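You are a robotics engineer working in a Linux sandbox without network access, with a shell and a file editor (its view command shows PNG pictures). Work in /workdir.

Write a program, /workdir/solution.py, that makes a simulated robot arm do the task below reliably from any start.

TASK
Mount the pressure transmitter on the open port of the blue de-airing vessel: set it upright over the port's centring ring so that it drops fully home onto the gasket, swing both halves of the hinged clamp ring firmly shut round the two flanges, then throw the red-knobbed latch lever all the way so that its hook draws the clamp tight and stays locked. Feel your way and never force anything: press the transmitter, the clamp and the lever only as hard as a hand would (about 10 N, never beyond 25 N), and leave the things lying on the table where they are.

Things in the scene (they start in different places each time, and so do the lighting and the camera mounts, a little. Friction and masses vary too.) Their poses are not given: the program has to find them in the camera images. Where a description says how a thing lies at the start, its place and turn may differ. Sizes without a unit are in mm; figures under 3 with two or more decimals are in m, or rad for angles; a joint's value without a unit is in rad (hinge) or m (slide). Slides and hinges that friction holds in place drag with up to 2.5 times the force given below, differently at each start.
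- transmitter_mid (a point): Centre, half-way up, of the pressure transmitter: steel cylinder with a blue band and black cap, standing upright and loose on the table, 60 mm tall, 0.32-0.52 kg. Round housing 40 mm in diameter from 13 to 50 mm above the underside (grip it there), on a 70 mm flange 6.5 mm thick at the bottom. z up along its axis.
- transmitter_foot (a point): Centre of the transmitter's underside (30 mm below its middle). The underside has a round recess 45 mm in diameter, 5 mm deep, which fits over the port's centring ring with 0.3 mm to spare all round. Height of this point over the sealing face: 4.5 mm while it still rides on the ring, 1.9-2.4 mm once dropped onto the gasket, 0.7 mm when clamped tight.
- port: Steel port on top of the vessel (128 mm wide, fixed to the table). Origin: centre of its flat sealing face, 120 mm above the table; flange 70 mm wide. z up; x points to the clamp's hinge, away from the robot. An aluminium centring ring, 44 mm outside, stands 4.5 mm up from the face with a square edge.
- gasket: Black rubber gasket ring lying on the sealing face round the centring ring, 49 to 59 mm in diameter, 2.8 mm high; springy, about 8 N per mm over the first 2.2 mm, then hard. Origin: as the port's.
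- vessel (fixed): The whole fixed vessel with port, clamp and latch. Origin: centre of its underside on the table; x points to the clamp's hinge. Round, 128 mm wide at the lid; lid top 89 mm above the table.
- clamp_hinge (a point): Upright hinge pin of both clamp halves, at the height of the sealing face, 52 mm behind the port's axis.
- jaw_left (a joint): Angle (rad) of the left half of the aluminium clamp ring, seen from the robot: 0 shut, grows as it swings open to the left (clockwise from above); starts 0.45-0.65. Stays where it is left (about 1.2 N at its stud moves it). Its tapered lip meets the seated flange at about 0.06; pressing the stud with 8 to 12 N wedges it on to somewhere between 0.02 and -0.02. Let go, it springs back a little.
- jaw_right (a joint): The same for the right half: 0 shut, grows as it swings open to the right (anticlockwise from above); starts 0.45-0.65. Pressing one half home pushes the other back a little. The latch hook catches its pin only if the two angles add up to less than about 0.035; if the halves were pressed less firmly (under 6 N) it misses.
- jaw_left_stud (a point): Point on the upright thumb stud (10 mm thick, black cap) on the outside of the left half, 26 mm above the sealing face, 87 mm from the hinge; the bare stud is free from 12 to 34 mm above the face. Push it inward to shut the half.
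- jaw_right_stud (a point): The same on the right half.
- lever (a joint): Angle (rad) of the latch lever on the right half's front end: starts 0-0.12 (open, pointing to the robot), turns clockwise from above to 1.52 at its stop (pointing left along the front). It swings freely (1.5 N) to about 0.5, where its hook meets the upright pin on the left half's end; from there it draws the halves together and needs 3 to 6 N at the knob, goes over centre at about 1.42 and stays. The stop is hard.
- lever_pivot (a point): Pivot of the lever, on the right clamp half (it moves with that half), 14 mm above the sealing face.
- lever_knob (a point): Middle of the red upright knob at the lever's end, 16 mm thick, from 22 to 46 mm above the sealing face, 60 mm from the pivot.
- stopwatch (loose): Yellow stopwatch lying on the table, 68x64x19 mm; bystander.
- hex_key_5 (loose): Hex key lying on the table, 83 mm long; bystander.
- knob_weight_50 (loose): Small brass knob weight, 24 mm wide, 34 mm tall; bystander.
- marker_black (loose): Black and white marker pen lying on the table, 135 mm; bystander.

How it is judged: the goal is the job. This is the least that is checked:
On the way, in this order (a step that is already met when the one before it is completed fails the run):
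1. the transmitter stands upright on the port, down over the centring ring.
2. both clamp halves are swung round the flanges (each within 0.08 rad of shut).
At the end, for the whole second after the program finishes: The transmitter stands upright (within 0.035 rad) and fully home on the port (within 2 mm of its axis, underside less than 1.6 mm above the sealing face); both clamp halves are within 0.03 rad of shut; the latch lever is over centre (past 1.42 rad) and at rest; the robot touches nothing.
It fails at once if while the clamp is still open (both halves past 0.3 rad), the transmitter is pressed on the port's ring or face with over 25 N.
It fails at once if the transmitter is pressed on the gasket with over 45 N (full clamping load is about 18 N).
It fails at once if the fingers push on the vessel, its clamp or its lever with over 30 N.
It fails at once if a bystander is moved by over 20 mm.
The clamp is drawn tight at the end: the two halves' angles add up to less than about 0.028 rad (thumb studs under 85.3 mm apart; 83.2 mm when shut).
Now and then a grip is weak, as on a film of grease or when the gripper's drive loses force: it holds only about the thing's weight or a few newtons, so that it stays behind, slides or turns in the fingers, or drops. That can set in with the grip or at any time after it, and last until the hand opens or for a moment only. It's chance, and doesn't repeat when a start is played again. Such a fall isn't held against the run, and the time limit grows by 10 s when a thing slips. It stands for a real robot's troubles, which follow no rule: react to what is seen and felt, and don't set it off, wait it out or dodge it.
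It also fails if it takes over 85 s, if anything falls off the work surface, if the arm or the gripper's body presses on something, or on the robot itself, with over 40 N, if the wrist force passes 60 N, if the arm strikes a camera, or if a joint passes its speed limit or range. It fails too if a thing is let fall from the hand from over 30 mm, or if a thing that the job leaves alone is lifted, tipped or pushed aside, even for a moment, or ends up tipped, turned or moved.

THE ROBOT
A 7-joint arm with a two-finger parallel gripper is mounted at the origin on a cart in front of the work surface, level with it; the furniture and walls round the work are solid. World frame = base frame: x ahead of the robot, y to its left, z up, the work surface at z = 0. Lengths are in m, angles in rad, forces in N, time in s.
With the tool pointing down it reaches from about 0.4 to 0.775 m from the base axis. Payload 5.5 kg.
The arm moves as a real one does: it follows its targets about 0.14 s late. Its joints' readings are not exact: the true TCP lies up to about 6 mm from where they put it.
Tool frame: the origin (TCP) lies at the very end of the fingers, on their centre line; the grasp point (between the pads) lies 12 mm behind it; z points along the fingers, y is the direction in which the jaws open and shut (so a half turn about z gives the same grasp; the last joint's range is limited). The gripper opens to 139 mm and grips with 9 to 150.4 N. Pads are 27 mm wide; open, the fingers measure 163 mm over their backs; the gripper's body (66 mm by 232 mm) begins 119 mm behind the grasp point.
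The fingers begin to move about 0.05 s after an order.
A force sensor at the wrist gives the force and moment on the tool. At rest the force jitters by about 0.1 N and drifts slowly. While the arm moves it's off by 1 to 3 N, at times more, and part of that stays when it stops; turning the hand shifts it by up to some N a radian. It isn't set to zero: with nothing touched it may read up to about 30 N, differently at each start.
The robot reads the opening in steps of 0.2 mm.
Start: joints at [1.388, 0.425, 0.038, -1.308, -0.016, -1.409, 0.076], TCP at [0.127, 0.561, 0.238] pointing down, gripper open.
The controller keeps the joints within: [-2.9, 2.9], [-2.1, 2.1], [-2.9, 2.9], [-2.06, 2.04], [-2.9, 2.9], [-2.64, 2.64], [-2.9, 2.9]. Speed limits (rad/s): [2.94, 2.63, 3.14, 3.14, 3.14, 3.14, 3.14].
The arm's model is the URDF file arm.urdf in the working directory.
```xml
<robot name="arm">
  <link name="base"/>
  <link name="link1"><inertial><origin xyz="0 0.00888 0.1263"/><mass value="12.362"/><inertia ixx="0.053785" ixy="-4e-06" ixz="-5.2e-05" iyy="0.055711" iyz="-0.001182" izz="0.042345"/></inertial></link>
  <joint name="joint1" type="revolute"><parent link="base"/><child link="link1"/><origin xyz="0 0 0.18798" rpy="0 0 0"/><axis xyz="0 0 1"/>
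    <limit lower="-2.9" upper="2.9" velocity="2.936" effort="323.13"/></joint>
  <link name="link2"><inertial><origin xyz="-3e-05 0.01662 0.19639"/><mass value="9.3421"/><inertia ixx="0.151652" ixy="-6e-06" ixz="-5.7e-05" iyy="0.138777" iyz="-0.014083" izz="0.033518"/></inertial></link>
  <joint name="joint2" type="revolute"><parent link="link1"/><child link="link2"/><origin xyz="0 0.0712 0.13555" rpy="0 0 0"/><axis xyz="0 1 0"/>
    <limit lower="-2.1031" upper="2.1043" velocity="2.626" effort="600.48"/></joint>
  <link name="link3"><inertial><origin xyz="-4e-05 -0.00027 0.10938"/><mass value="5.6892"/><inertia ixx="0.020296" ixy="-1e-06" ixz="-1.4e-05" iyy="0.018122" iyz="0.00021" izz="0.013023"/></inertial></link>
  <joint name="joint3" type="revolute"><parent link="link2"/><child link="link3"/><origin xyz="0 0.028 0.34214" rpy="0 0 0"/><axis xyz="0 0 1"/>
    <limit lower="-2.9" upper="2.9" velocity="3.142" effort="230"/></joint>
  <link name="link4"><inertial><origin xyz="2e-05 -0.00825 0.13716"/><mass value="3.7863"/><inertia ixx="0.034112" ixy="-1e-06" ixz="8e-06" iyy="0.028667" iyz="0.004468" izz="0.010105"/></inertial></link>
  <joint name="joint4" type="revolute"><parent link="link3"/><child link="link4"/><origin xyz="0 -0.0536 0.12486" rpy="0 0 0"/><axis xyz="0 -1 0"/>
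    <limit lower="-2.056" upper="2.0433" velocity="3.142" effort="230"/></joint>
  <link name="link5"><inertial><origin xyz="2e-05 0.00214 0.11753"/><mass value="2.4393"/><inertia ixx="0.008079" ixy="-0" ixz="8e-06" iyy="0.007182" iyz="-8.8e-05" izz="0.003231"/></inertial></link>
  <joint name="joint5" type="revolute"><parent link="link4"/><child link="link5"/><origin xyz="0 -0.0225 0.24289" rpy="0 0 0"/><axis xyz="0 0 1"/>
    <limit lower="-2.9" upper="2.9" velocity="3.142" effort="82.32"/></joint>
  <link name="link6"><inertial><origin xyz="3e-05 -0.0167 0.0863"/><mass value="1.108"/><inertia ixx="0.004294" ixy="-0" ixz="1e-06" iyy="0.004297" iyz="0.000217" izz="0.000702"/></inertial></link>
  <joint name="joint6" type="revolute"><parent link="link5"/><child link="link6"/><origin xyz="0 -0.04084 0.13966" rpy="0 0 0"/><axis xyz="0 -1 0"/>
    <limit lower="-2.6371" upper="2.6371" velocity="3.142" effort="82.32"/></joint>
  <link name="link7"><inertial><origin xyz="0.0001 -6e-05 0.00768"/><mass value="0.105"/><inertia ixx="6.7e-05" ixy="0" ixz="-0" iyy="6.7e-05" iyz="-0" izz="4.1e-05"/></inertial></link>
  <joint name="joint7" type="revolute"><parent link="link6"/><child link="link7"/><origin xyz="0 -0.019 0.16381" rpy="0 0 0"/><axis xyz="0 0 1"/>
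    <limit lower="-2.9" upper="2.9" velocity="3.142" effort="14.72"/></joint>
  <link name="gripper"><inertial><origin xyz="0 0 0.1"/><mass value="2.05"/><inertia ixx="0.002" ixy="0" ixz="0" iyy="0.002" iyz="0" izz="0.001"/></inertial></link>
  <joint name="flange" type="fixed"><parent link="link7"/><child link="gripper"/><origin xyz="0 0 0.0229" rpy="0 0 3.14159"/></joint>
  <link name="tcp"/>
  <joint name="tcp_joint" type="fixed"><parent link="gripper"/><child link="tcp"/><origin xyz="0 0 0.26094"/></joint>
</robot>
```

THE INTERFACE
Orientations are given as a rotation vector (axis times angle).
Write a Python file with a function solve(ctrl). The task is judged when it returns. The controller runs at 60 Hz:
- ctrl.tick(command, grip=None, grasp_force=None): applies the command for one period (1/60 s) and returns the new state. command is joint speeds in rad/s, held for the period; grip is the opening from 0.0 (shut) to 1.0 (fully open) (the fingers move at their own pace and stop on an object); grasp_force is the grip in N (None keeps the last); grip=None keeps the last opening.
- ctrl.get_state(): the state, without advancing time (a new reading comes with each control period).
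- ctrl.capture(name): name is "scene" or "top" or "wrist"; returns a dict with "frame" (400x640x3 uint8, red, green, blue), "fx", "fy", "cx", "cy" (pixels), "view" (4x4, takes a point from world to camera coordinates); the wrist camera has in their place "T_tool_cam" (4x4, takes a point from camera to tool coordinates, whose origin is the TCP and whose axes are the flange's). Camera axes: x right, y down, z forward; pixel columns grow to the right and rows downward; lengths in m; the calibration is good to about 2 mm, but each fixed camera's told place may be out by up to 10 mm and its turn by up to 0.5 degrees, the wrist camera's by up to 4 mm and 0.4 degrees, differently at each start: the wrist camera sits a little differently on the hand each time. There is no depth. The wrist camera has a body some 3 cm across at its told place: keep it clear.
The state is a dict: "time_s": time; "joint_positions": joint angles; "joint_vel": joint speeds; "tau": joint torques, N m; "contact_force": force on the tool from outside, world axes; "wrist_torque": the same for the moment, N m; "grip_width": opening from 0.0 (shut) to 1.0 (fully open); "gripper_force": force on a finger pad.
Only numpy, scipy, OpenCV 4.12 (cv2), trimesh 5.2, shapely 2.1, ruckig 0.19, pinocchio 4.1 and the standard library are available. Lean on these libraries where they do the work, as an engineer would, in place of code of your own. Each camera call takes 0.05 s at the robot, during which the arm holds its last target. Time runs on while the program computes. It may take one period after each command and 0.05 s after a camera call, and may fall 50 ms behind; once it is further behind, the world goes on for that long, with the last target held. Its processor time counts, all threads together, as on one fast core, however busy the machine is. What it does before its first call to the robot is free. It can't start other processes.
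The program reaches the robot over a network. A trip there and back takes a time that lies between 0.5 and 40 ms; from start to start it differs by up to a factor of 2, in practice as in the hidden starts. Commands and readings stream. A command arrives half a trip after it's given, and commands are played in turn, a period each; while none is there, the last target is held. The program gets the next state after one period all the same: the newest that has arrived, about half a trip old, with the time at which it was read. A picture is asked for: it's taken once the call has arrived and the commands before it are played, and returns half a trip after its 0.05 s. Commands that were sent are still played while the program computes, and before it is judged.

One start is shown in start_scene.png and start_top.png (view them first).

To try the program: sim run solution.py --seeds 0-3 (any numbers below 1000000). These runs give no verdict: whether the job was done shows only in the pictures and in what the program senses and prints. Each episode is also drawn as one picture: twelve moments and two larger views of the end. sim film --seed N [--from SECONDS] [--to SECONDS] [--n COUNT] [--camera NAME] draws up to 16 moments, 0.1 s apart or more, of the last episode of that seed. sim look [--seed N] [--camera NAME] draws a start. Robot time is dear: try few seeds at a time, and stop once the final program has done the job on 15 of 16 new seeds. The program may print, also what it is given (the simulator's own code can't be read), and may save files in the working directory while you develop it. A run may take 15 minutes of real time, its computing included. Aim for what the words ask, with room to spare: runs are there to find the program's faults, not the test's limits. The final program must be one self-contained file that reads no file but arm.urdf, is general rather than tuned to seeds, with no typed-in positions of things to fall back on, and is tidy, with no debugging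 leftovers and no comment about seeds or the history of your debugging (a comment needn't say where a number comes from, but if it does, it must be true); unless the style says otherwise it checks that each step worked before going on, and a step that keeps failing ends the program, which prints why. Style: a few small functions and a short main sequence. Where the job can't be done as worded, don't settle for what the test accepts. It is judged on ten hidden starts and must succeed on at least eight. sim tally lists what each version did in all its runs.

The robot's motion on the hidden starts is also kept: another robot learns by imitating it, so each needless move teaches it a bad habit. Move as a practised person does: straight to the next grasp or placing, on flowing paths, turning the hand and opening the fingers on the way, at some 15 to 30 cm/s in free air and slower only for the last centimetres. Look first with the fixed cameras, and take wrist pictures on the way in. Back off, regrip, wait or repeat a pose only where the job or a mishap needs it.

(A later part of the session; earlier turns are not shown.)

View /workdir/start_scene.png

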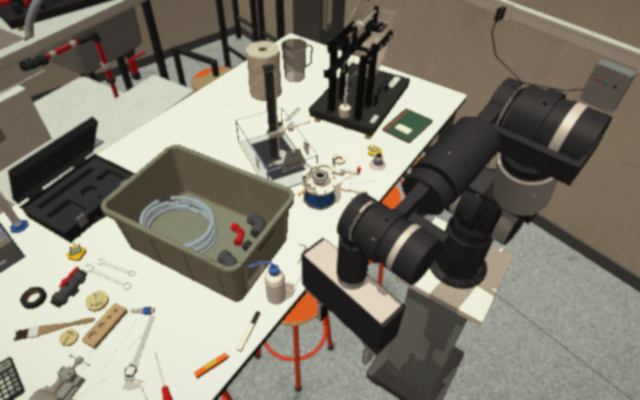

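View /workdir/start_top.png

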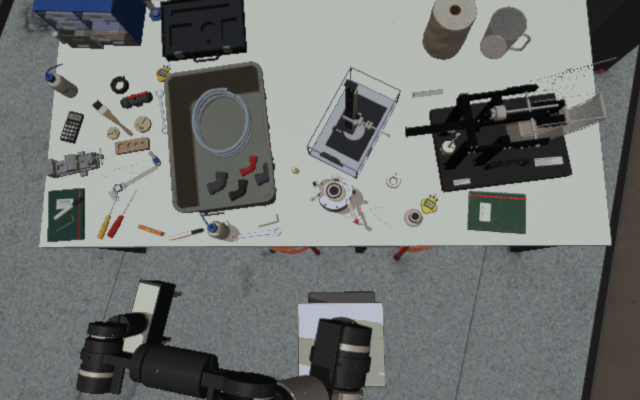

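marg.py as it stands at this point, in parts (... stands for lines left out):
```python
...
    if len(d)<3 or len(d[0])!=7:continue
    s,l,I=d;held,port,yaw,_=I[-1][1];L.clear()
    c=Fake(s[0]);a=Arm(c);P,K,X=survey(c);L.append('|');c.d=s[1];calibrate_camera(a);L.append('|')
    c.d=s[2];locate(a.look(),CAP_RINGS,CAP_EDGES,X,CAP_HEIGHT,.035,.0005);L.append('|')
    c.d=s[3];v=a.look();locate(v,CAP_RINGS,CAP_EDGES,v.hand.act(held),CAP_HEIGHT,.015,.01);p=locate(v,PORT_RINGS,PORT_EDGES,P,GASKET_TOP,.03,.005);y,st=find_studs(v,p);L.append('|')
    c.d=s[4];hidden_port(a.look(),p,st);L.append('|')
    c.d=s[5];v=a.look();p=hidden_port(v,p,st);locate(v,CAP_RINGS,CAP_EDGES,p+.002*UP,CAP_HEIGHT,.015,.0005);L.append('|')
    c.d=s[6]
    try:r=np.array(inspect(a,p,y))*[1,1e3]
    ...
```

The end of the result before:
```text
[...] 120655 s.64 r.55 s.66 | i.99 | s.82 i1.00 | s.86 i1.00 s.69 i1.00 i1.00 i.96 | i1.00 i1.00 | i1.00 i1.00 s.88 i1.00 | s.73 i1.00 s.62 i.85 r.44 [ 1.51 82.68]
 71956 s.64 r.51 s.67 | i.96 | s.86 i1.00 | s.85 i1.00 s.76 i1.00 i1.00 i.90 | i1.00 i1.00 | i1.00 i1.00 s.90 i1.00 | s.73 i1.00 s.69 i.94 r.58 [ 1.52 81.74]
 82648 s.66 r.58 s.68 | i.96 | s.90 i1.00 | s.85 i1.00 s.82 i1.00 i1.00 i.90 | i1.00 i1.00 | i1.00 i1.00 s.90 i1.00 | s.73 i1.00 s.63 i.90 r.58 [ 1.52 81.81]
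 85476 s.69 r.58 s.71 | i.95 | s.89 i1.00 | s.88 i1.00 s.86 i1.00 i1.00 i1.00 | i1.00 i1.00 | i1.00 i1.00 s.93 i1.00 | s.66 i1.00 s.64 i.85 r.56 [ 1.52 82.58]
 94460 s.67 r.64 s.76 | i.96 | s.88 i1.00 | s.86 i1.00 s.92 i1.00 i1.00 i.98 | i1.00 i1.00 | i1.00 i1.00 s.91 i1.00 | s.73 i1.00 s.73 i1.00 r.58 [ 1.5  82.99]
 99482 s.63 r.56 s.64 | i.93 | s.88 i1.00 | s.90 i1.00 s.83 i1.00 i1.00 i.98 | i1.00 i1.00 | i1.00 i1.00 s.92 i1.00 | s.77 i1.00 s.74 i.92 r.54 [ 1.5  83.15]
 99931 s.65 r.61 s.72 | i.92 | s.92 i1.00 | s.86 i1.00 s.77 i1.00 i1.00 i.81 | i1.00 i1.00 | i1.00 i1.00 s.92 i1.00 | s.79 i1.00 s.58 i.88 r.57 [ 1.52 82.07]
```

```bash
cd /workdir; python - <<'E'
s=open('solution.py').read()
a='''    pattern = (pattern - pattern[inside].mean()) * inside
'''
s=s.replace(a,'''    pixel = np.linalg.norm(view.eye - centre) / view.focal[0]
    pattern = cv2.GaussianBlur(pattern, (0, 0), 0.7 * pixel / step)
'''+a)
open('solution.py','w').write(s)
E
cat > top.py <<'E'
from solution import *
import pickle,glob
np.set_printoptions(precision=2,suppress=True,linewidth=220)
tops={}
for f in glob.glob('d/p0*'):tops[f[5:-4]]=pickle.load(open(f,'rb'))['top']
for f in glob.glob('d/r_*'):tops[f[4:-4]]=pickle.load(open(f,'rb'))[0][0]
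def peaks(sc,g,ex=None):
    r=np.hypot(g[...,0],g[...,1]);sc=sc*((r>.4)&(r<.775));o=[]
    if ex is not None: sc=sc*(np.linalg.norm((g-ex)[...,:2],axis=-1)>.11)
    for _ in range(2):
        b=np.unravel_index(sc.argmax(),sc.shape);o.append(np.r_[sc[b],g[b][:2]]);p=g[b];sc=sc*(np.linalg.norm(g-p,axis=-1)>.03)
    return np.concatenate(o)
for k,t in tops.items():
    v=View(t);P=peaks(*ring_scores(v,PORT_RINGS,np.array([.55,0,.12]),.3,.003));p=np.r_[P[1:3],.12]
    K=find_knob(v, p + [-0.07, -0.1, KNOB_TOP], 0.08, 0.002)
    print(k.rjust(6),P,'%.3f'%np.linalg.norm((K-p)[:2]),*[peaks(*ring_scores(v,[(.0138,0),(r,1)],np.array([.55,0,.052]),.54,.003),p) for r in(.034,.024,.045)])
E
python top.py
```

```text
 82648 [ 0.8   0.51 -0.08  0.47  0.7   0.04] 0.144 [ 0.72  0.48 -0.35  0.58  0.43  0.54] [ 0.8   0.48 -0.35  0.63  0.72  0.05] [ 0.69  0.48 -0.35  0.57  0.43  0.54]
111148 [ 0.82  0.56  0.12  0.6   0.44 -0.23] 0.140 [ 0.74  0.45 -0.24  0.55  0.55  0.42] [ 0.83  0.45 -0.24  0.6   0.71  0.06] [ 0.71  0.45 -0.24  0.49  0.65 -0.41]
 99931 [ 0.76  0.53 -0.09  0.45  0.69  0.04] 0.141 [ 0.76  0.47 -0.39  0.58  0.42  0.53] [ 0.82  0.47 -0.39  0.63  0.71  0.04] [ 0.72  0.47 -0.39  0.58  0.42  0.54]
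117642 [ 0.84  0.49 -0.1   0.62  0.6  -0.29] 0.146 [ 0.75  0.61 -0.3   0.57  0.72  0.05] [ 0.84  0.61 -0.3   0.63  0.69  0.15] [ 0.73  0.61 -0.3   0.52  0.44  0.54]
111025 [ 0.82  0.57 -0.07  0.45  0.7   0.04] 0.149 [ 0.82  0.6  -0.33  0.57  0.44  0.54] [ 0.85  0.6  -0.33  0.61  0.72  0.04] [ 0.79  0.6  -0.33  0.55  0.44  0.54]
 99482 [ 0.75  0.58 -0.07  0.56  0.43 -0.26] 0.149 [ 0.68  0.43 -0.27  0.52  0.71  0.05] [ 0.77  0.43 -0.27  0.57  0.71  0.05] [ 0.65  0.43 -0.27  0.44  0.61  0.37]
108248 [ 0.83  0.57 -0.03  0.55  0.49 -0.3 ] 0.143 [ 0.78  0.5  -0.32  0.6   0.42  0.54] [ 0.83  0.5  -0.32  0.61  0.7   0.05] [ 0.76  0.5  -0.32  0.58  0.42  0.54]
 94460 [ 0.84  0.53  0.01  0.61  0.43 -0.25] 0.145 [ 0.81  0.44 -0.26  0.61  0.41  0.54] [ 0.85  0.44 -0.26  0.61  0.7   0.04] [ 0.77  0.44 -0.26  0.6   0.41  0.54]
112051 [ 0.78  0.59 -0.06  0.59  0.45 -0.27] 0.146 [ 0.73  0.46 -0.28  0.59  0.73  0.05] [ 0.82  0.46 -0.28  0.64  0.73  0.05] [ 0.71  0.46 -0.28  0.54  0.45  0.54]
100971 [ 0.85  0.53 -0.01  0.47  0.69  0.04] 0.145 [ 0.78  0.45 -0.36  0.59  0.72  0.04] [ 0.82  0.45 -0.36  0.65  0.72  0.04] [ 0.75  0.45 -0.36  0.51  0.44  0.53]
 71956 [ 0.76  0.57 -0.06  0.43  0.69  0.04] 0.142 [ 0.7   0.43 -0.43  0.56  0.43  0.53] [ 0.77  0.43 -0.43  0.58  0.72  0.04] [ 0.66  0.43 -0.43  0.52  0.43  0.53]
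107186 [ 0.82  0.5  -0.02  0.49  0.69  0.04] 0.148 [ 0.71  0.42 -0.38  0.61  0.71  0.04] [ 0.81  0.42 -0.38  0.67  0.71  0.04] [ 0.68  0.42 -0.38  0.57  0.43  0.54]
114529 [ 0.7   0.5  -0.08  0.51  0.47 -0.26] 0.149 [ 0.65  0.48 -0.27  0.55  0.71  0.05] [ 0.71  0.48 -0.27  0.6   0.71  0.06] [ 0.62  0.48 -0.27  0.44  0.42  0.44]
 85476 [ 0.84  0.54 -0.02  0.59  0.45 -0.26] 0.149 [ 0.76  0.46 -0.27  0.6   0.72  0.05] [ 0.8   0.46 -0.27  0.66  0.72  0.05] [ 0.73  0.46 -0.27  0.49  0.42  0.44]
119227 [ 0.84  0.57 -0.04  0.47  0.77 -0.1 ] 0.144 [ 0.67  0.49 -0.42  0.57  0.71  0.06] [ 0.79  0.49 -0.42  0.63  0.71  0.06] [ 0.66  0.49 -0.42  0.47  0.6   0.38]
120655 [ 0.75  0.5  -0.03  0.56  0.46 -0.26] 0.151 [ 0.69  0.47 -0.27  0.53  0.73  0.05] [ 0.76  0.47 -0.27  0.58  0.73  0.05] [ 0.65  0.47 -0.27  0.44  0.62  0.37]
```

```bash
cd /workdir; cat > top2.py <<'E'
exec(open('top.py').read().split('for k,t in')[0])
src=open('solution.py').read()
for fl in('0.1','0.2','0.35','0.6'):
  for lg in (1,0):
    t=src.replace('0.2 ** 2',fl+' ** 2')
    if not lg:t=t.replace('np.log(image + 10)','2.5*image/np.float32(np.percentile(image,80))')
    exec(t);R=[]
    for k,t in tops.items():
        v=View(t);P=peaks(*ring_scores(v,PORT_RINGS,np.array([.55,0,.12]),.3,.003));p=np.r_[P[1:3],.12]
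        r=[P]+[peaks(*ring_scores(v,g,np.array([.55,0,.052]),.54,.003),p) for g in([(.0138,0),(.024,1)],[(.0138,0),(.028,1)],[(.013,0),(.02,.8),(.026,.7),(.04,1)])]
        R.append([[x[0],x[3]/x[0]] for x in r])
    R=np.array(R);print(fl,lg,R[...,0].min(0),R[...,1].max(0),R[...,1].mean(0))
E
python top2.py
```

```text
0.1 1 [0.85 0.81 0.75 0.77] [0.74 0.89 0.95 0.85] [0.65 0.79 0.83 0.77]
0.1 0 [0.87 0.83 0.71 0.73] [0.76 1.   0.99 0.98] [0.69 0.89 0.94 0.88]
0.2 1 [0.7  0.71 0.66 0.66] [0.75 0.85 0.9  0.83] [0.66 0.77 0.81 0.76]
0.2 0 [0.81 0.79 0.68 0.7 ] [0.76 0.97 1.   0.98] [0.67 0.82 0.88 0.81]
0.35 1 [0.52 0.55 0.51 0.49] [0.78 0.87 0.94 0.82] [0.67 0.76 0.81 0.76]
0.35 0 [0.68 0.7  0.63 0.64] [0.8  0.93 0.97 0.9 ] [0.68 0.81 0.87 0.79]
0.6 1 [0.34 0.38 0.34 0.32] [0.8  0.91 0.99 0.95] [0.69 0.77 0.81 0.82]
0.6 0 [0.51 0.53 0.49 0.49] [0.84 0.87 0.96 0.91] [0.71 0.83 0.88 0.79]
```

```bash
cd /workdir; cat > solution.py <<'E'
"""Mount the pressure transmitter on the vessel's port, shut the clamp and latch it.

A hand pose is (x, y, z, yaw, lean): at yaw 0 the jaws open along y, and a positive
lean tips the top of the hand towards the robot. The transmitter's `foot` is the centre
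of its underside; `held` is that point in the tool frame. Lengths are in m.
"""
from collections import deque

import cv2
import numpy as np
import pinocchio as pin
import ruckig
from scipy.optimize import least_squares
from shapely.geometry import LineString, Point

cv2.setNumThreads(1)
DT = 1 / 60
UP = np.array([0.0, 0.0, 1.0])
MAX_OPENING = 0.139
TRIES = 4

# The port and its clamp, in the port's frame.
FACE_HEIGHT = 0.120
GASKET_TOP, GASKET_RADIUS = 0.0028, 0.0295
HINGE = np.array([0.052, 0.0, 0.0])
STUD_ARM, STUD_RADIUS, STUD_TOP = 0.087, 0.005, 0.038
STUD_SHUT = np.arcsin(0.0416 / STUD_ARM)     # a shut stud's bearing from the hinge
LEVER_PIVOT = np.array([-0.067, -0.016, 0.0])
LEVER_ARM, KNOB_RADIUS, KNOB_TOP = 0.060, 0.008, 0.046
LEVER_ZERO = -0.19       # the open lever's bearing, clockwise from straight at the robot
OVER_CENTRE, LEVER_STOP = 1.42, 1.52

# How things look from above: (outer radius, brightness) of concentric rings ...
PORT_RINGS = [(0.018, 0), (0.0245, 1), (0.0295, 0), (0.035, 1)]
CAP_RINGS = [(0.0138, 0), (0.022, 1)]
STUD_RINGS = [(0.006, 0), (0.010, 1)]
# ... and their black edges: (radius, bottom, top, 1 if the black is inside or -1 if outside).
PORT_EDGES = [(0.0294, 0.0, 0.0024, 1), (0.0246, 0.0, 0.0024, -1), (0.0177, 0.003, 0.003, 1)]
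CAP_EDGES = [(0.0138, 0.0505, 0.053, 1)]
STUD_EDGES = [(0.006, 0.035, 0.039, 1)]
CAP_HEIGHT = 0.052
# Sides of an open finger's pad in the tool frame, in mm: (from, to, outward).
PAD_SIDES = [((-9, 69.5, -1.2), (9, 69.5, -1.2), (0, 0, 1)),
             ((-13, 69.5, -6), (-13, 69.5, -35), (-1, 0, 0)),
             ((13, 70.5, -6), (13, 70.5, -55), (1, 0, 0)),
             ((9, 70.5, -72.2), (-2, 70.5, -72.2), (0, 0, -1))]

GRIP_FORCE = 60.0
GRIP_HEIGHT = 0.022      # fingertips above the transmitter's underside
CARRY_HEIGHT = 0.22      # fingertips above the table, clear of the clamp
TIP = 0.08               # tilt with which the recess is hooked over the centring ring
SEATED = 0.0012          # greatest distance of a seated transmitter's cap from the port's axis
PINCHED = 0.0929         # opening of the fingers round the studs of the shut clamp
TIGHT = 0.0850           # greatest distance between the studs of the latched clamp
KNOB_PLAY = 0.006        # room either side of the knob between the fingers


class Failed(Exception):
    """A step did not work and cannot be put right."""


class Slipped(Exception):
    """The transmitter is no longer held as it was gripped."""


def turn(yaw):
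    return pin.rpy.rpyToMatrix(0.0, 0.0, yaw)


def rotation(yaw, lean):
    return pin.rpy.rpyToMatrix(np.pi, -lean, yaw)


def pose(position, yaw, lean):
    return np.r_[position, yaw, lean]


def apart(a, b):
    """Level distance between two points."""
    return np.linalg.norm(a[..., :2] - b[:2], axis=-1)


# ---------------------------------------------------------------- motion

class Arm:
    """Moves the hand in overlapping strokes, so that its path flows round corners."""

    def __init__(self, ctrl):
        self.ctrl = ctrl
        self.model = pin.buildModelFromUrdf("arm.urdf")
        self.data = self.model.createData()
        self.tcp = self.model.getFrameId("tcp")
        self.state = ctrl.get_state()
        self.q = np.array(self.state["joint_positions"])
        hand = self.hand()
        self.goal = pose(hand.translation, np.arctan2(*hand.rotation[1::-1, 0]), 0.0)
        self.strokes = []
        self.forces = deque([self.state["contact_force"]], maxlen=8)
        self.tare()
        self.opening, self.grip_force = MAX_OPENING, GRIP_FORCE
        self.gripped_at = None      # the hand's height at the grip, while it holds something
        self.camera_shift = np.zeros(3)

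    def hand(self, q=None):
        q = np.array(self.state["joint_positions"]) if q is None else q
        pin.framesForwardKinematics(self.model, self.data, q)
        return self.data.oMf[self.tcp].copy()

    def width(self):
        return self.state["grip_width"] * MAX_OPENING

    def tare(self):
        self.zero = np.mean(self.forces, axis=0)

    def force(self):
        return np.mean(list(self.forces)[-2:], axis=0) - self.zero

    def joints_for(self, target):
        q, mobility = self.q.copy(), np.array([1, 1, 0.05, 1, 1, 1, 1])
        for _ in range(2):
            hand = self.hand(q)
            error = np.r_[target[:3] - hand.translation,
                          pin.log3(rotation(*target[3:]) @ hand.rotation.T)]
            jac = pin.computeFrameJacobian(self.model, self.data, q, self.tcp,
                                           pin.LOCAL_WORLD_ALIGNED)
            q += mobility * (jac.T @ np.linalg.solve(jac * mobility @ jac.T, error))
        if np.any(q < self.model.lowerPositionLimit) or np.any(q > self.model.upperPositionLimit):
            raise Failed("the place is out of the arm's reach")
        return q

    def tick(self, velocity=(0, 0, 0)):
        """One period of the running strokes, with `velocity` added on top."""
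        self.goal[:3] += np.multiply(velocity, DT)
        q = self.joints_for(self.goal + sum(stroke.popleft() for stroke in self.strokes))
        self.strokes = [stroke for stroke in self.strokes if stroke]
        self.state = self.ctrl.tick((q - self.q) / DT, self.opening / MAX_OPENING, self.grip_force)
        self.q = q
        self.forces.append(self.state["contact_force"])
        if self.gripped_at is not None:
            self.watch_grip()

    def watch_grip(self):
        """Give up a grip that fades before lift-off; squeeze harder if it fades in the air."""
        if self.width() < 0.036:
            raise Slipped("it slid out of the fingers")
        if self.state["gripper_force"] < 0.7 * GRIP_FORCE:
            if self.hand().translation[2] < self.gripped_at + 0.002:
                raise Slipped("the grip lost its force")
            self.grip_force = 150.0

    def start(self, path, speed, accel=0.7):
        """Begin a stroke along path(0..1), which starts at the present goal."""
        points = np.array([path(s) for s in np.linspace(0, 1, 9)])
        steps = np.diff(points, axis=0)
        length = max(np.linalg.norm(steps[:, :3], axis=1).sum(), 1e-4,
                     np.abs(steps[:, 3:]).sum(axis=0).max() * min(0.06 + speed / 2, 0.2))
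        limits, profile = ruckig.InputParameter(1), ruckig.Trajectory(1)
        limits.target_position, limits.max_velocity = [length], [speed]
        limits.max_acceleration, limits.max_jerk = [accel], [6 * accel]
        ruckig.Ruckig(1).calculate(limits, profile)
        times = np.arange(DT, profile.duration + DT, DT)
        self.strokes.append(deque(path(profile.at_time(t)[0][0] / length) - points[-1]
                                  for t in times))
        self.goal = points[-1]

    def left(self):
        """Seconds until all strokes have ended."""
        return max(map(len, self.strokes), default=0) * DT

    def move(self, goal, speed, overlap=0.0):
        """Go to `goal`, bowing out round the base; return `overlap` seconds before arrival."""
        here, bow = self.goal.copy(), np.zeros(5)
        middle = (here + goal)[:2] / 2
        if apart(here, goal) > 0.3:
            bow[:2] = middle * max(0.39 / np.linalg.norm(middle) - 1, 0.0)
        self.start(lambda s: here + s * (goal - here) + 4 * s * (1 - s) * bow, speed)
        while self.left() > overlap:
            self.tick()

    def halt(self):
        self.goal = self.goal + sum(stroke[0] for stroke in self.strokes)
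        self.strokes = []

    def run(self, seconds, velocity=lambda: (0, 0, 0), until=lambda: False):
        """Follow a velocity law; True if `until` came about in time."""
        for _ in range(round(seconds / DT)):
            if until():
                return True
            self.tick(velocity())
        return False

    def look(self):
        shot = self.ctrl.capture("wrist")
        self.state = self.ctrl.get_state()
        hand = self.hand()
        mount = np.array(shot["T_tool_cam"])
        mount[:3, 3] += self.camera_shift
        return View(shot, hand.homogeneous @ mount, hand)


# ---------------------------------------------------------------- vision

class View:
    """A picture together with the camera's pose (and the hand's, for the wrist camera)."""

    def __init__(self, shot, camera=None, hand=None):
        self.camera = np.linalg.inv(shot["view"]) if camera is None else camera
        self.hand, self.eye = hand, self.camera[:3, 3]
        self.focal = np.array([shot["fx"], shot["fy"]])
        self.centre = np.array([shot["cx"], shot["cy"]])
        red, green, blue = cv2.split(shot["frame"].astype(np.float32))
        self.light = cv2.max(red, cv2.max(green, blue))
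        self.redness = (red - cv2.max(green, blue) - np.abs(green - blue)) / (red + 20)

    def project(self, points):
        local = (points - self.eye) @ self.camera[:3, :3]
        return local[..., :2] / local[..., 2:] * self.focal + self.centre

    def sample(self, image, pixels):
        return cv2.remap(image, pixels.astype(np.float32), None, cv2.INTER_LINEAR,
                         borderMode=cv2.BORDER_REPLICATE)

    def plan(self, image, centre, reach, step):
        """The picture laid flat on the level square round `centre`, and its grid."""
        ticks = np.arange(-round(reach / step), round(reach / step) + 1) * step
        grid = centre + np.stack(np.meshgrid(ticks, ticks, [0.0], indexing="ij"), -1)[:, :, 0]
        return self.sample(image, self.project(grid)), grid


def ring_scores(view, rings, centre, reach, step):
    """How well concentric rings fit at each place within `reach` of `centre`."""
    n = int(rings[-1][0] / step)
    radius = np.hypot(*np.mgrid[-n:n + 1, -n:n + 1]) * step
    window = (radius <= rings[-1][0]) / np.sum(radius <= rings[-1][0])
    pattern = np.select([radius < r for r, _ in rings], [v for _, v in rings], 1.0)
    pixel = np.linalg.norm(view.eye - centre) / view.focal[0]
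    pattern = cv2.GaussianBlur(pattern, (0, 0), 0.7 * pixel / step)
    pattern = (pattern - np.sum(pattern * window)) / pattern[window > 0].std()
    image, grid = view.plan(view.light, centre, reach + n * step, step)
    image = np.log(image + 10)
    spread = cv2.filter2D(image ** 2, -1, window) - cv2.filter2D(image, -1, window) ** 2
    score = cv2.filter2D(image, -1, pattern * window) / np.sqrt(spread + 0.04)
    return score[n:-n, n:-n], grid[n:-n, n:-n]


def find_rings(view, rings, centre, reach, step=0.002, allowed=lambda grid: True):
    """The place where concentric rings fit best, or None."""
    score, grid = ring_scores(view, rings, centre, reach, step)
    score = score * allowed(grid)
    best = np.unravel_index(score.argmax(), score.shape)
    return grid[best] if score[best] > 0.35 else None


def fit_outline(view, points, outward, along, searches, height_doubt):
    """The shift that lays an outline on the picture's dark-to-light edges, or None."""
    shift = np.zeros(3)
    for search in searches:
        pixels = view.project(points + shift)
        out, tangent = (view.project(points + shift + 1e-4 * d) - pixels for d in (outward, along))
        normal = tangent[:, ::-1] * [1, -1] / np.linalg.norm(tangent, axis=1, keepdims=True)
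        normal *= np.sign((normal * out).sum(axis=1, keepdims=True))
        offsets = np.arange(-search, search + 0.1, 0.25)
        profile = view.sample(view.light, pixels[:, None] + offsets[:, None] * normal[:, None])
        offsets = offsets[1:] - 0.125
        peak = cv2.GaussianBlur(np.diff(np.log(profile + 10)), (9, 1), 2).argmax(axis=1)
        rise = np.diff(profile).clip(0) * (np.abs(offsets - offsets[peak, None]) < 1.4)
        seen = rise.sum(axis=1) > 10
        edge = pixels + normal * (rise @ offsets / (rise.sum(axis=1) + 1e-6))[:, None]

        def misses(s):
            return ((view.project(points + s) - edge) * normal).sum(axis=1)

        shift = least_squares(lambda s: np.r_[misses(s)[seen], s[2] / height_doubt], shift,
                              loss="soft_l1", f_scale=0.3, x_scale=1e-3, max_nfev=4).x
    return shift if np.mean(seen & (np.abs(misses(shift)) < 0.8)) > 0.55 else None


def fit_round(view, edges, guess, height_doubt):
    """Origin of an upright round thing near `guess`, from its black edges, or None."""
    angle = np.linspace(0, 2 * np.pi, 48, endpoint=False)
    spokes = np.c_[np.cos(angle), np.sin(angle), 0 * angle]
    parts = []
    for radius, bottom, top, side in edges:
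        rim = guess + radius * spokes
        wall_seen = side * ((view.eye - rim) * spokes).sum(axis=1) > 0
        rim = rim + np.outer(np.where(wall_seen, bottom, top), UP)
        parts.append([rim, side * spokes, np.cross(UP, spokes)])
    shift = fit_outline(view, *np.hstack(parts), (4, 2.5), height_doubt)
    return None if shift is None else guess + shift


def locate(view, rings, edges, height, guess, reach, height_doubt):
    """Search for a round thing whose rings lie `height` above its origin, then fit it."""
    found = find_rings(view, rings, guess + height * UP, reach)
    return None if found is None else fit_round(view, edges, found - height * UP, height_doubt)


def locate_port(view, guess):
    return locate(view, PORT_RINGS, PORT_EDGES, GASKET_TOP, guess, 0.03, 0.005)


def locate_foot(view, guess, reach, height_doubt=0.0005):
    return locate(view, CAP_RINGS, CAP_EDGES, CAP_HEIGHT, guess, reach, height_doubt)


def find_knob(view, centre, reach, step):
    """Middle of the small red patch near `centre`, or None."""
    redness, grid = view.plan(view.redness, centre, reach, step)
    size = 2 * round(KNOB_RADIUS / step) + 1
    patch = cv2.blur(redness, (size, size)) - 3 * cv2.blur(redness.clip(0), (4 * size, 4 * size))
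    redness = redness * (apart(grid, grid[np.unravel_index(patch.argmax(), patch.shape)]) < 0.025)
    return grid[redness > redness.max() / 2].mean(axis=0) if redness.max() > 0.15 else None


def stud_place(side, angle):
    """Where the left (side 1) or right (-1) stud stands at a jaw angle, in the port's frame."""
    bearing = STUD_SHUT + np.asarray(angle)
    return HINGE + STUD_ARM * np.stack([-np.cos(bearing), side * np.sin(bearing), 0 * bearing], -1)


def find_studs(view, port):
    """The vessel's yaw, and the two thumb studs of the open clamp relative to the port."""
    reach, step = 0.09, 0.0015
    score, _ = ring_scores(view, STUD_RINGS, port + STUD_TOP * UP, reach, step)
    yaws, angles = np.arange(-0.7, 0.7, 0.015), np.arange(0.36, 0.74, 0.015)
    places = np.einsum("yij,saj->syai", [turn(yaw) for yaw in yaws],
                       [stud_place(side, angles) for side in (1, -1)])
    cells = np.round((places + reach) / step).astype(int)
    scores = score[cells[..., 0], cells[..., 1]]
    best = scores.max(axis=2).sum(axis=0).argmax()
    studs = [fit_round(view, STUD_EDGES, port + places[i, best, scores[i, best].argmax()], 1e-4)
             for i in (0, 1)]
    if any(stud is None for stud in studs):
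        raise Failed("the clamp's thumb studs are not to be seen")
    studs = np.array(studs) - port
    fit = least_squares(lambda yaw: apart(studs, turn(yaw[0]) @ HINGE) - STUD_ARM, [yaws[best]],
                        x_scale=0.01)
    return fit.x[0], studs


def hidden_port(view, port, studs):
    """The port's place, corrected by the studs while the transmitter hides it."""
    seen = [(fit_round(view, STUD_EDGES, port + stud, 1e-4), stud) for stud in studs]
    return np.mean([place - stud for place, stud in seen if place is not None] or [port], axis=0)


def survey(ctrl):
    """Rough places of the port, the lever's knob and the transmitter, from the top camera."""
    def in_reach(grid):
        radius = apart(grid, np.zeros(2))
        return (radius > 0.4) & (radius < 0.775)

    view, ahead = View(ctrl.capture("top")), np.array([0.55, 0.0, 0.0])
    port = find_rings(view, PORT_RINGS, ahead + FACE_HEIGHT * UP, 0.3, 0.003, in_reach)
    if port is None:
        raise Failed("the port is not to be seen")
    knob = find_knob(view, port + [-0.08, -0.11, KNOB_TOP], 0.07, 0.002)
    cap = find_rings(view, CAP_RINGS, ahead + CAP_HEIGHT * UP, 0.54, 0.003,
                     lambda grid: in_reach(grid) & (apart(grid, port) > 0.11))
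    if knob is None or cap is None:
        raise Failed("the lever's knob or the transmitter is not to be seen")
    return port, knob, cap - CAP_HEIGHT * UP


def calibrate_camera(arm):
    """Correct the wrist camera's place on the hand by the open fingers' black pads."""
    view = arm.look()
    parts = [[np.linspace(a, b, 12) * mirror / 1000, [out] * 12, [np.sign(np.subtract(b, a))] * 12]
             for mirror in ([1, 1, 1], [1, -1, 1]) for a, b, out in PAD_SIDES]
    points, outward, along = np.hstack(parts) @ view.hand.rotation.T
    shift = fit_outline(view, points + view.hand.translation, outward, along, (9, 6, 3, 2), 0.004)
    if shift is None:
        raise Failed("the wrist camera does not show the finger pads")
    arm.camera_shift -= shift @ view.hand.rotation


# ---------------------------------------------------------------- the transmitter

def lean_for(place):
    """Lean in when far out, off the tall gear behind the work; lean out near the elbow's limit."""
    return np.interp(np.hypot(*place[:2]), [0.34, 0.42, 0.52, 0.64], [-0.12, 0.0, 0.0, 0.2])


def high_over(place):
    """The point at carrying height from which to come down on `place`, nearer in when far out."""
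    radius = np.hypot(*place[:2])
    inward = np.interp(radius, [0.56, 0.68], [0.0, 0.04])
    return np.r_[place[:2] * (1 - inward / radius), CARRY_HEIGHT]


def grasp_angles(foot, port, knob):
    """Yaw and lean for the grasp: facing outward as far as the gripper's body clears the clamp."""
    lean = min(lean_for(foot), np.interp(np.hypot(*port[:2]), [0.45, 0.52], [0.06, 0.2]))
    clamp = Point(port[:2]).buffer(0.088).union(LineString([port[:2], knob[:2]]).buffer(0.012))
    bearing = np.arctan2(foot[1], foot[0])

    def room(yaw):
        ends = [(foot + turn(yaw) @ [-0.135 * lean, y, 0])[:2] for y in (-0.116, 0.116)]
        return min(LineString(ends).buffer(0.033, cap_style="flat").distance(clamp), 0.012)

    yaw = max(bearing + np.linspace(-1.2, 1.2, 49), key=lambda a: room(a) - 0.002 * abs(a - bearing))
    if room(yaw) == 0:
        raise Failed("the transmitter stands too near the clamp to be gripped")
    return yaw, lean


def approach(arm, foot, port, knob):
    """Bring the open hand over the transmitter on the table, and see exactly where it is."""
    angles = grasp_angles(foot, port, knob)
    arm.opening = 0.06
    arm.move(pose(high_over(foot), *angles), 0.3, overlap=0.55)
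    arm.move(pose(foot + 0.078 * UP, *angles), 0.22, overlap=0.05)
    foot = locate_foot(arm.look(), foot, 0.035)
    if foot is None:
        raise Failed("the transmitter is not to be seen under the hand")
    return foot


def grip(arm, foot):
    """Grip the transmitter by its housing; returns `held`."""
    arm.move(np.r_[foot[:2], arm.goal[2:]], 0.1, overlap=0.35)
    arm.move(pose(foot + GRIP_HEIGHT * UP, *arm.goal[3:]), 0.1)
    arm.opening, arm.grip_force = 0.0, GRIP_FORCE
    if not arm.run(0.8, until=lambda: arm.state["gripper_force"] > 0.8 * GRIP_FORCE):
        raise Slipped("the grip has no force")
    arm.run(0.05)
    arm.gripped_at = arm.hand().translation[2]
    return arm.hand().actInv(foot)


def carry(arm, held, port):
    """Bring the transmitter up to the port and measure both in one wrist picture."""
    arm.move(pose(high_over(arm.goal), *arm.goal[3:]), 0.25, overlap=0.5)
    arm.move(pose([port[0] - 0.07, port[1], CARRY_HEIGHT - 0.015], 0.0, arm.goal[4]), 0.28)
    arm.run(0.1)
    view = arm.look()
    foot, port = locate_foot(view, view.hand.act(held), 0.015, 0.01), locate_port(view, port)
    if foot is None:
        raise Slipped("it is not to be seen in the fingers")
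    if port is None:
        raise Failed("the port is not to be seen from the hand")
    return (view.hand.actInv(foot), port, *find_studs(view, port))


def seat(arm, held, port, yaw, studs):
    """Set the near edge on the gasket, slide on until the recess catches the ring, and level."""
    axes, lean = turn(yaw), arm.goal[4]

    def hand_at(above, tip):
        edge = port + axes @ [-GASKET_RADIUS - 0.0025, 0, GASKET_TOP + above]
        foot = edge + axes @ [GASKET_RADIUS * np.cos(tip), 0, GASKET_RADIUS * np.sin(tip)]
        return pose(foot - rotation(yaw, lean + tip) @ held, yaw, lean + tip)

    def felt():
        return arm.force() @ axes

    def sink():
        return np.r_[3 * (touch[:2] - arm.hand().translation[:2]), -0.004]

    def press(forward, down):
        """Give way sideways and keep up the given push."""
        error = felt() + [forward, 0, -down]
        return axes @ np.clip(error * [0.0007, 0.0007, 0.00025], -0.005, 0.005)

    arm.move(hand_at(0.025, TIP), 0.15, overlap=0.3)
    arm.move(hand_at(0.0025, TIP), 0.06)
    arm.run(0.05)
    port = hidden_port(arm.look(), port, studs)
    touch = hand_at(0.0, TIP)
    arm.run(0.3, sink)
    arm.tare()
    if not arm.run(3.0, sink, lambda: felt()[2] > 1.0):
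        return
    arm.tick(0.0007 / DT * UP)      # take back the travel by which the arm lags
    arm.run(2.0, lambda: press(8, 2), lambda: -felt()[0] > 3 + felt()[2])
    offset = arm.goal - touch
    arm.start(lambda s: offset + hand_at(0.0, TIP * (1 - s)), 0.006, 0.03)
    arm.run(arm.left(), lambda: press(3, 3))
    arm.run(1.5, lambda: press(0, 10), lambda: felt()[2] > 7)


def release(arm, port, studs):
    """Open the fingers; returns the foot and the port as they are then seen."""
    arm.gripped_at, arm.opening = None, 0.085
    arm.run(0.6, until=lambda: arm.width() > 0.05)
    view = arm.look()
    port = hidden_port(view, port, studs)
    foot = locate_foot(view, port + 0.002 * UP, 0.015)
    if foot is None:
        raise Slipped("it is not to be seen on the port")
    return foot, port


def recover(arm, origin, port):
    """After a slip, free the hand without dropping anything and find the transmitter again."""
    arm.halt()
    arm.gripped_at = None
    arm.run(0.15)
    floor = port[2] if apart(arm.goal, port) < 0.03 else origin[2]
    if arm.width() > 0.02 and arm.goal[2] > floor + 0.065:
        arm.move(pose(high_over(origin), *arm.goal[3:]), 0.25, overlap=0.3)
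        arm.move(pose(origin + 0.066 * UP, *arm.goal[3:]), 0.2)
        arm.run(0.4, lambda: -0.006 * UP)
        arm.tare()
        arm.run(7.0, lambda: -0.006 * UP, lambda: arm.force()[2] > 1.5)
    arm.opening = 0.06
    arm.run(0.4)
    view, foot = arm.look(), None
    if apart(arm.goal, port) < 0.08 and locate_port(view, port) is None:
        foot = locate_foot(view, port + GASKET_TOP * UP, 0.02)
    if foot is None:
        foot = locate_foot(view, np.r_[arm.goal[:2], 0.0], 0.05 if arm.goal[2] < 0.1 else 0.2)
    if foot is None:
        raise Failed("the transmitter has fallen and is not to be seen standing upright")
    return foot


def mount(arm, foot, port, knob):
    """Fetch and seat the transmitter; returns the port's exact place and its yaw."""
    for _ in range(TRIES):
        try:
            if foot[2] < FACE_HEIGHT / 2 and (apart(arm.goal, foot) > 0.02 or arm.goal[2] > 0.12):
                foot = approach(arm, foot, port, knob)
            held, port, yaw, studs = carry(arm, grip(arm, foot), port)
            seat(arm, held, port, yaw, studs)
            foot, port = release(arm, port, studs)
            if apart(foot, port) < SEATED:
                return port, yaw
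            print("The transmitter is not down over the ring.")
        except Slipped as why:
            print("The transmitter has slipped:", why)
            foot = recover(arm, foot, port)
    raise Failed("the transmitter could not be seated on the port")


# ---------------------------------------------------------------- the clamp

def studs_x(opening):
    """How far along the port's x the studs stand when they lie against pads this far apart."""
    return HINGE[0] - np.sqrt(STUD_ARM ** 2 - (opening / 2 - STUD_RADIUS) ** 2)


def pinch(arm, axes):
    """Close the fingers on the studs, the hand going along with them; True if the clamp is shut."""
    def follow():
        closing = np.interp(arm.opening, [0.096, 0.110], [0.012, 0.05]) * DT
        before, arm.opening = arm.opening, max(arm.opening - closing, PINCHED - 0.0004)
        give = (arm.force() @ axes - [3, 0, 0]) * [0.0007, 0.0005, 0.00025]
        return axes @ (give + [(studs_x(arm.opening) - studs_x(before)) / DT, 0, 0])

    arm.grip_force = 11.0
    arm.run(2.2, follow, lambda: arm.width() < PINCHED)
    return arm.width() < PINCHED + 0.0015 and arm.state["gripper_force"] > 2


def shut_clamp(arm, port, yaw):
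    """Draw both studs in from behind with the open fingers, then pinch them home."""
    def hand_at(x):
        return pose(port + turn(yaw) @ [x, 0, 0.021], yaw, 0.1)

    arm.move(hand_at(0.046), 0.12, overlap=0.15)
    arm.opening = MAX_OPENING
    if not arm.run(1.0, until=lambda: arm.width() > 0.132):
        raise Failed("the fingers do not open behind the studs")
    arm.tare()
    for _ in range(TRIES):
        arm.move(hand_at(studs_x(arm.opening)), 0.06, overlap=0.1)
        if pinch(arm, turn(yaw)):
            return
        print("The clamp is not shut.")
        arm.opening = min(arm.width() + 0.012, MAX_OPENING)
        arm.run(0.3)
    raise Failed("the clamp does not shut")


def at_knob(port, yaw, lever):
    """The hand's pose with the knob between the fingers, against the pad that pushes it."""
    angle = lever + LEVER_ZERO
    place = port + turn(yaw) @ (LEVER_PIVOT + turn(-angle) @ [-LEVER_ARM, KNOB_PLAY, 0.032])
    return pose(place, yaw - angle, min(lean_for(place), 0.0))


def reach_knob(arm, port, yaw):
    """Let go of the studs and slide the fingers either side of the open lever's knob."""
    arm.opening = 0.104
    arm.run(0.6, until=lambda: arm.width() > 0.097)
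    arm.move(pose(port + turn(yaw) @ [-0.07, 0, 0.032], yaw, 0.0), 0.12, overlap=0.25)
    arm.opening = 0.046
    arm.move(at_knob(port, yaw, 0.0), 0.12, overlap=0.15)


def throw_lever(arm, port, yaw, start):
    """Swing the lever from `start` over centre, feel on to its stop, and lift the hand off."""
    def pushing():
        return 2 * arm.state["gripper_force"]    # a load on one pad reads as half

    arm.opening, arm.grip_force = 2 * (KNOB_RADIUS + KNOB_PLAY), 9.0
    creep = turn(at_knob(port, yaw, LEVER_STOP)[3]) @ [0, 0.007, 0]
    arm.start(lambda s: at_knob(port, yaw, start + (LEVER_STOP - 0.05 - start) * s), 0.065, 0.13)
    if arm.run(arm.left() - 0.2, until=lambda: pushing() > 15):
        arm.halt()
    else:
        arm.run(0.3, lambda: creep)
        arm.run(1.5, lambda: creep, lambda: pushing() > 7)
    arm.move(arm.goal - pose(turn(arm.goal[3]) @ [0, 0.008, 0], 0, 0), 0.08, overlap=0.1)
    arm.move(arm.goal + pose(0.07 * UP, 0, 0), 0.15)
    arm.run(0.1)


def inspect(arm, port, yaw):
    """The lever's angle and the distance between the studs, from a wrist picture."""
    view, axes = arm.look(), turn(yaw)
    left, right = (locate(view, STUD_RINGS, STUD_EDGES, STUD_TOP, port + axes @ stud_place(side, 0),
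                          0.01, 1e-4) for side in (1, -1))
    knob = find_knob(view, port + axes @ (LEVER_PIVOT + [-0.02, 0.03, 0.04]), 0.07, 0.001)
    if knob is None or left is None or right is None:
        raise Failed("the clamp is not to be seen for the final check")
    lever = (knob - right) @ axes + stud_place(-1, 0) - LEVER_PIVOT
    return np.arctan2(lever[1], -lever[0]) - LEVER_ZERO, apart(left, right)


def latch(arm, port, yaw):
    """Throw the lever, again if it stops short; returns its angle and the studs' distance."""
    reach_knob(arm, port, yaw)
    start = 0.0
    for _ in range(TRIES):
        throw_lever(arm, port, yaw, start)
        lever, spacing = inspect(arm, port, yaw)
        if lever > OVER_CENTRE + 0.03:
            if spacing > TIGHT:
                raise Failed("the hook has not drawn the clamp tight")
            return lever, spacing
        print("The lever is not over centre.")
        start = lever - 0.1
        arm.move(at_knob(port, yaw, start) + pose(0.03 * UP, 0, 0), 0.12, overlap=0.1)
        arm.move(at_knob(port, yaw, start), 0.06)
    raise Failed("the lever does not go over centre")


def solve(ctrl):
    arm = Arm(ctrl)
    try:
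        port, knob, foot = survey(ctrl)
        calibrate_camera(arm)
        port, yaw = mount(arm, foot, port, knob)
        shut_clamp(arm, port, yaw)
        lever, spacing = latch(arm, port, yaw)
        print(f"Mounted and latched: lever at {lever:.2f} rad, studs {spacing * 1000:.1f} mm apart.")
    except Failed as why:
        print("Stopped:", why)
E
sed -i 's/np.abs(steps\[:, 3:\]).sum(axis=0).max() \* min(0.06 + speed \/ 2, 0.2))/np.abs(steps[:, 3:]).sum(axis=0).max() * (0.06 + speed \/ 2))/' solution.py
python - <<'E'
s=open('marg.py').read()
s=s.replace("locate(a.look(),CAP_RINGS,CAP_EDGES,X,CAP_HEIGHT,.035,.0005)","locate_foot(a.look(),X,.035)").replace("locate(v,CAP_RINGS,CAP_EDGES,v.hand.act(held),CAP_HEIGHT,.015,.01)","locate_foot(v,v.hand.act(held),.015,.01)").replace("locate(v,PORT_RINGS,PORT_EDGES,P,GASKET_TOP,.03,.005)","locate_port(v,P)").replace("locate(v,CAP_RINGS,CAP_EDGES,p+.002*UP,CAP_HEIGHT,.015,.0005)","ft=locate_foot(v,p+.002*UP,.015)").replace(",r)\n",",r,'%.2f'%(apart(ft,p)*1e3),np.array(grasp_angles(X,P,K)))\n")
open('marg.py','w').write(s)
E
python marg.py; sed -i 's/for r in(.034,.024,.045)/for r in(.022,.024)/' top.py; python top.py
cat > inj.py <<'E'
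exec(open('/workdir/dev.py').read())
N=dict(grip=0,seat=0,pinch=0,lever=0)
_grip,_seat2,_pinch,_throw=grip,seat,pinch,throw_lever
def grip(arm,foot):
    h=_grip(arm,foot);N['grip']+=1;print('grip',arm.state['time_s'])
    if N['grip']==1:   # fingers secretly let go, reported normal until the hand has risen 30 mm
        c=arm.ctrl;z=arm.gripped_at
        class W:
            def __getattr__(s,k):return getattr(c,k)
            def tick(s,v,g,f):
                if arm.hand().translation[2]>z+.04:arm.ctrl=c;return c.tick(v,g,f)
                return dict(c.tick(v,.31,f),gripper_force=60.,grip_width=.28)
        arm.ctrl=W()
    return h
def seat(arm,held,*a):
    N['seat']+=1;_seat2(arm,held+([0,.004,0] if N['seat']==1 else 0),*a);print('seat',arm.state['time_s'])
def pinch(arm,axes):
    global PINCHED
    N['pinch']+=1
    if N['pinch']==1:
        p=PINCHED;PINCHED=.099;_pinch(arm,axes);PINCHED=p;return False
    return _pinch(arm,axes)
def throw_lever(arm,port,yaw,start):
    global LEVER_STOP
    N['lever']+=1;LEVER_STOP=1.0 if N['lever']==1 else 1.52;_throw(arm,port,yaw,start)
_rel=release
def release(*a):
    f,p=_rel(*a);print('rel',(f-p)*1e3);return f,p
E
sim run inj.py --seeds 15,1
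```

```text
107186 s.82 s.83 | i.91 | s.89 i1.00 | s.62 i1.00 s.75 i1.00 i1.00 i.94 | i1.00 i1.00 | i1.00 i1.00 s.82 i1.00 | s.68 i.94 s.65 i.85 [ 1.52 81.73] 0.10 [-0.73  0.07]
112051 s.78 s.83 | i.99 | s.74 i1.00 | s.70 i1.00 s.81 i1.00 i.96 i.85 | i.94 i.96 | i1.00 i.98 s.77 i1.00 | s.60 i.96 s.57 i.83 [ 1.51 82.64] 0.37 [-1.14  0.03]
114529 s.70 s.73 | i.91 | s.78 i1.00 | s.69 i1.00 s.82 i1.00 i.96 i.92 | i.96 i.94 | i.96 i.98 s.83 i1.00 | s.59 i1.00 s.54 i.81 [ 1.51 82.76] 0.39 [-0.97  0.05]
119227 s.84 s.82 | i.97 | s.71 i1.00 | s.71 i1.00 s.76 i.99 i.96 i.94 | i1.00 i.94 | i1.00 i1.00 s.84 i1.00 | s.61 i1.00 s.59 i.77 [ 1.51 82.88] 0.17 [-0.7  0.2]
120655 s.75 s.79 | i.99 | s.81 i1.00 | s.74 i1.00 s.69 i1.00 i1.00 i.96 | i1.00 i1.00 | i1.00 i1.00 s.87 i1.00 | s.73 i1.00 s.62 i.85 [ 1.51 82.68] 0.29 [-0.53  0.03]
 71956 s.76 s.80 | i.96 | s.84 i1.00 | s.65 i1.00 s.76 i1.00 i1.00 i.90 | i1.00 i1.00 | i1.00 i1.00 s.87 i1.00 | s.73 i1.00 s.70 i.94 [ 1.52 81.74] 0.13 [-0.78  0.15]
 82648 s.80 s.82 | i.96 | s.86 i1.00 | s.70 i1.00 s.82 i1.00 i1.00 i.90 | i1.00 i1.00 | i1.00 i1.00 s.89 i1.00 | s.73 i1.00 s.64 i.90 [ 1.53 81.81] 0.36 [-0.63  0.11]
 85476 s.84 s.82 | i.95 | s.93 i1.00 | s.70 i1.00 s.86 i1.00 i1.00 i1.00 | i1.00 i1.00 | i1.00 i1.00 s.91 i1.00 | s.66 i1.00 s.65 i.85 [ 1.52 82.58] 0.10 [-0.54  0.02]
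 94460 s.84 s.86 | i.96 | s.87 i1.00 | s.70 i1.00 s.92 i1.00 i1.00 i1.00 | i1.00 i1.00 | i1.00 i1.00 s.89 i1.00 | s.73 i1.00 s.73 i1.00 [ 1.5  82.99] 0.34 [-0.54  0.  ]
 99482 s.75 s.79 | i.93 | s.87 i1.00 | s.74 i1.00 s.84 i1.00 i1.00 i.98 | i1.00 i1.00 | i1.00 i1.00 s.89 i1.00 | s.78 i1.00 s.74 i.92 [ 1.5  83.15] 0.12 [-1.06  0.  ]
 99931 s.76 s.84 | i.92 | s.89 i1.00 | s.70 i1.00 s.77 i1.00 i1.00 i.77 | i1.00 i1.00 | i1.00 i1.00 s.91 i1.00 | s.79 i1.00 s.59 i.92 [ 1.52 82.07] 0.20 [-0.69  0.15]
 82648 [ 0.8   0.51 -0.08  0.47  0.7   0.04] 0.144 [ 0.82  0.48 -0.35  0.63  0.72  0.05] [ 0.8   0.48 -0.35  0.63  0.72  0.05]
111148 [ 0.82  0.56  0.12  0.6   0.44 -0.23] 0.140 [ 0.85  0.45 -0.24  0.6   0.71  0.06] [ 0.83  0.45 -0.24  0.6   0.71  0.06]
 99931 [ 0.76  0.53 -0.09  0.45  0.69  0.04] 0.141 [ 0.84  0.47 -0.39  0.63  0.71  0.04] [ 0.82  0.47 -0.39  0.63  0.71  0.04]
117642 [ 0.84  0.49 -0.1   0.62  0.6  -0.29] 0.146 [ 0.85  0.61 -0.3   0.63  0.69  0.15] [ 0.84  0.61 -0.3   0.63  0.69  0.15]
111025 [ 0.82  0.57 -0.07  0.45  0.7   0.04] 0.149 [ 0.86  0.6  -0.33  0.61  0.72  0.04] [ 0.85  0.6  -0.33  0.61  0.72  0.04]
 99482 [ 0.75  0.58 -0.07  0.56  0.43 -0.26] 0.149 [ 0.79  0.43 -0.27  0.57  0.71  0.05] [ 0.77  0.43 -0.27  0.57  0.71  0.05]
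108248 [ 0.83  0.57 -0.03  0.55  0.49 -0.3 ] 0.143 [ 0.85  0.5  -0.32  0.61  0.7   0.05] [ 0.83  0.5  -0.32  0.61  0.7   0.05]
 94460 [ 0.84  0.53  0.01  0.61  0.43 -0.25] 0.145 [ 0.86  0.44 -0.26  0.61  0.7   0.05] [ 0.85  0.44 -0.26  0.61  0.7   0.04]
112051 [ 0.78  0.59 -0.06  0.59  0.45 -0.27] 0.146 [ 0.83  0.46 -0.28  0.64  0.73  0.05] [ 0.82  0.46 -0.28  0.64  0.73  0.05]
100971 [ 0.85  0.53 -0.01  0.47  0.69  0.04] 0.145 [ 0.83  0.45 -0.36  0.66  0.72  0.04] [ 0.82  0.45 -0.36  0.65  0.72  0.04]
 71956 [ 0.76  0.57 -0.06  0.43  0.69  0.04] 0.142 [ 0.8   0.43 -0.43  0.58  0.72  0.04] [ 0.77  0.43 -0.43  0.58  0.72  0.04]
107186 [ 0.82  0.5  -0.02  0.49  0.69  0.04] 0.148 [ 0.83  0.42 -0.38  0.68  0.71  0.04] [ 0.81  0.42 -0.38  0.67  0.71  0.04]
114529 [ 0.7   0.5  -0.08  0.51  0.47 -0.26] 0.149 [ 0.73  0.48 -0.27  0.6   0.71  0.06] [ 0.71  0.48 -0.27  0.6   0.71  0.06]
 85476 [ 0.84  0.54 -0.02  0.59  0.45 -0.26] 0.149 [ 0.82  0.46 -0.27  0.66  0.72  0.05] [ 0.8   0.46 -0.27  0.66  0.72  0.05]
119227 [ 0.84  0.57 -0.04  0.47  0.77 -0.1 ] 0.144 [ 0.82  0.49 -0.42  0.64  0.71  0.06] [ 0.79  0.49 -0.42  0.63  0.71  0.06]
120655 [ 0.75  0.5  -0.03  0.56  0.46 -0.26] 0.150 [ 0.79  0.47 -0.27  0.58  0.73  0.05] [ 0.76  0.47 -0.27  0.58  0.73  0.05]
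seed 15: ran (32.42 s, 0.07 s of it while the program computed)
  peaks (forces smoothed over 0.04 s; joint_speed as a share of its limit): {'wrist_N': 14.3, 'joint_speed': 0.25}
  printed:
    grip 5.6167
    The transmitter has slipped: it slid out of the fingers
    grip 9.525
    seat 16.3583
    rel [3.65 6.26 2.58]
    The transmitter is not down over the ring.
    grip 17.175
    seat 23.65
    rel [ 7.94 -5.68  2.97]
    The transmitter is not down over the ring.
    grip 24.4667
    seat 30.9
    rel [6.12 0.11 2.91]
    The transmitter is not down over the ring.
    Stopped: the transmitter could not be seated on the port
    key 114529
seed 1: ran (34.23 s, 0.16 s of it while the program computed)
  peaks (forces smoothed over 0.04 s; joint_speed as a share of its limit): {'wrist_N': 10.77, 'joint_speed': 0.25}
  printed:
    grip 5.6583
    The transmitter has slipped: it slid out of the fingers
    grip 9.575
    seat 18.1583
    rel [5.68 6.91 2.16]
    The transmitter is not down over the ring.
    grip 18.9583
    seat 25.3417
    rel [ 7.74 -0.59  3.11]
    The transmitter is not down over the ring.
    grip 26.1083
    seat 32.675
    rel [5.58 2.86 2.59]
    The transmitter is not down over the ring.
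    Stopped: the transmitter could not be seated on the port
    key 111148
seed 1 drawn, picture: /workdir/pics/film_36_1.png
seed 15 drawn, picture: /workdir/pics/film_36_15.png
2 run
```

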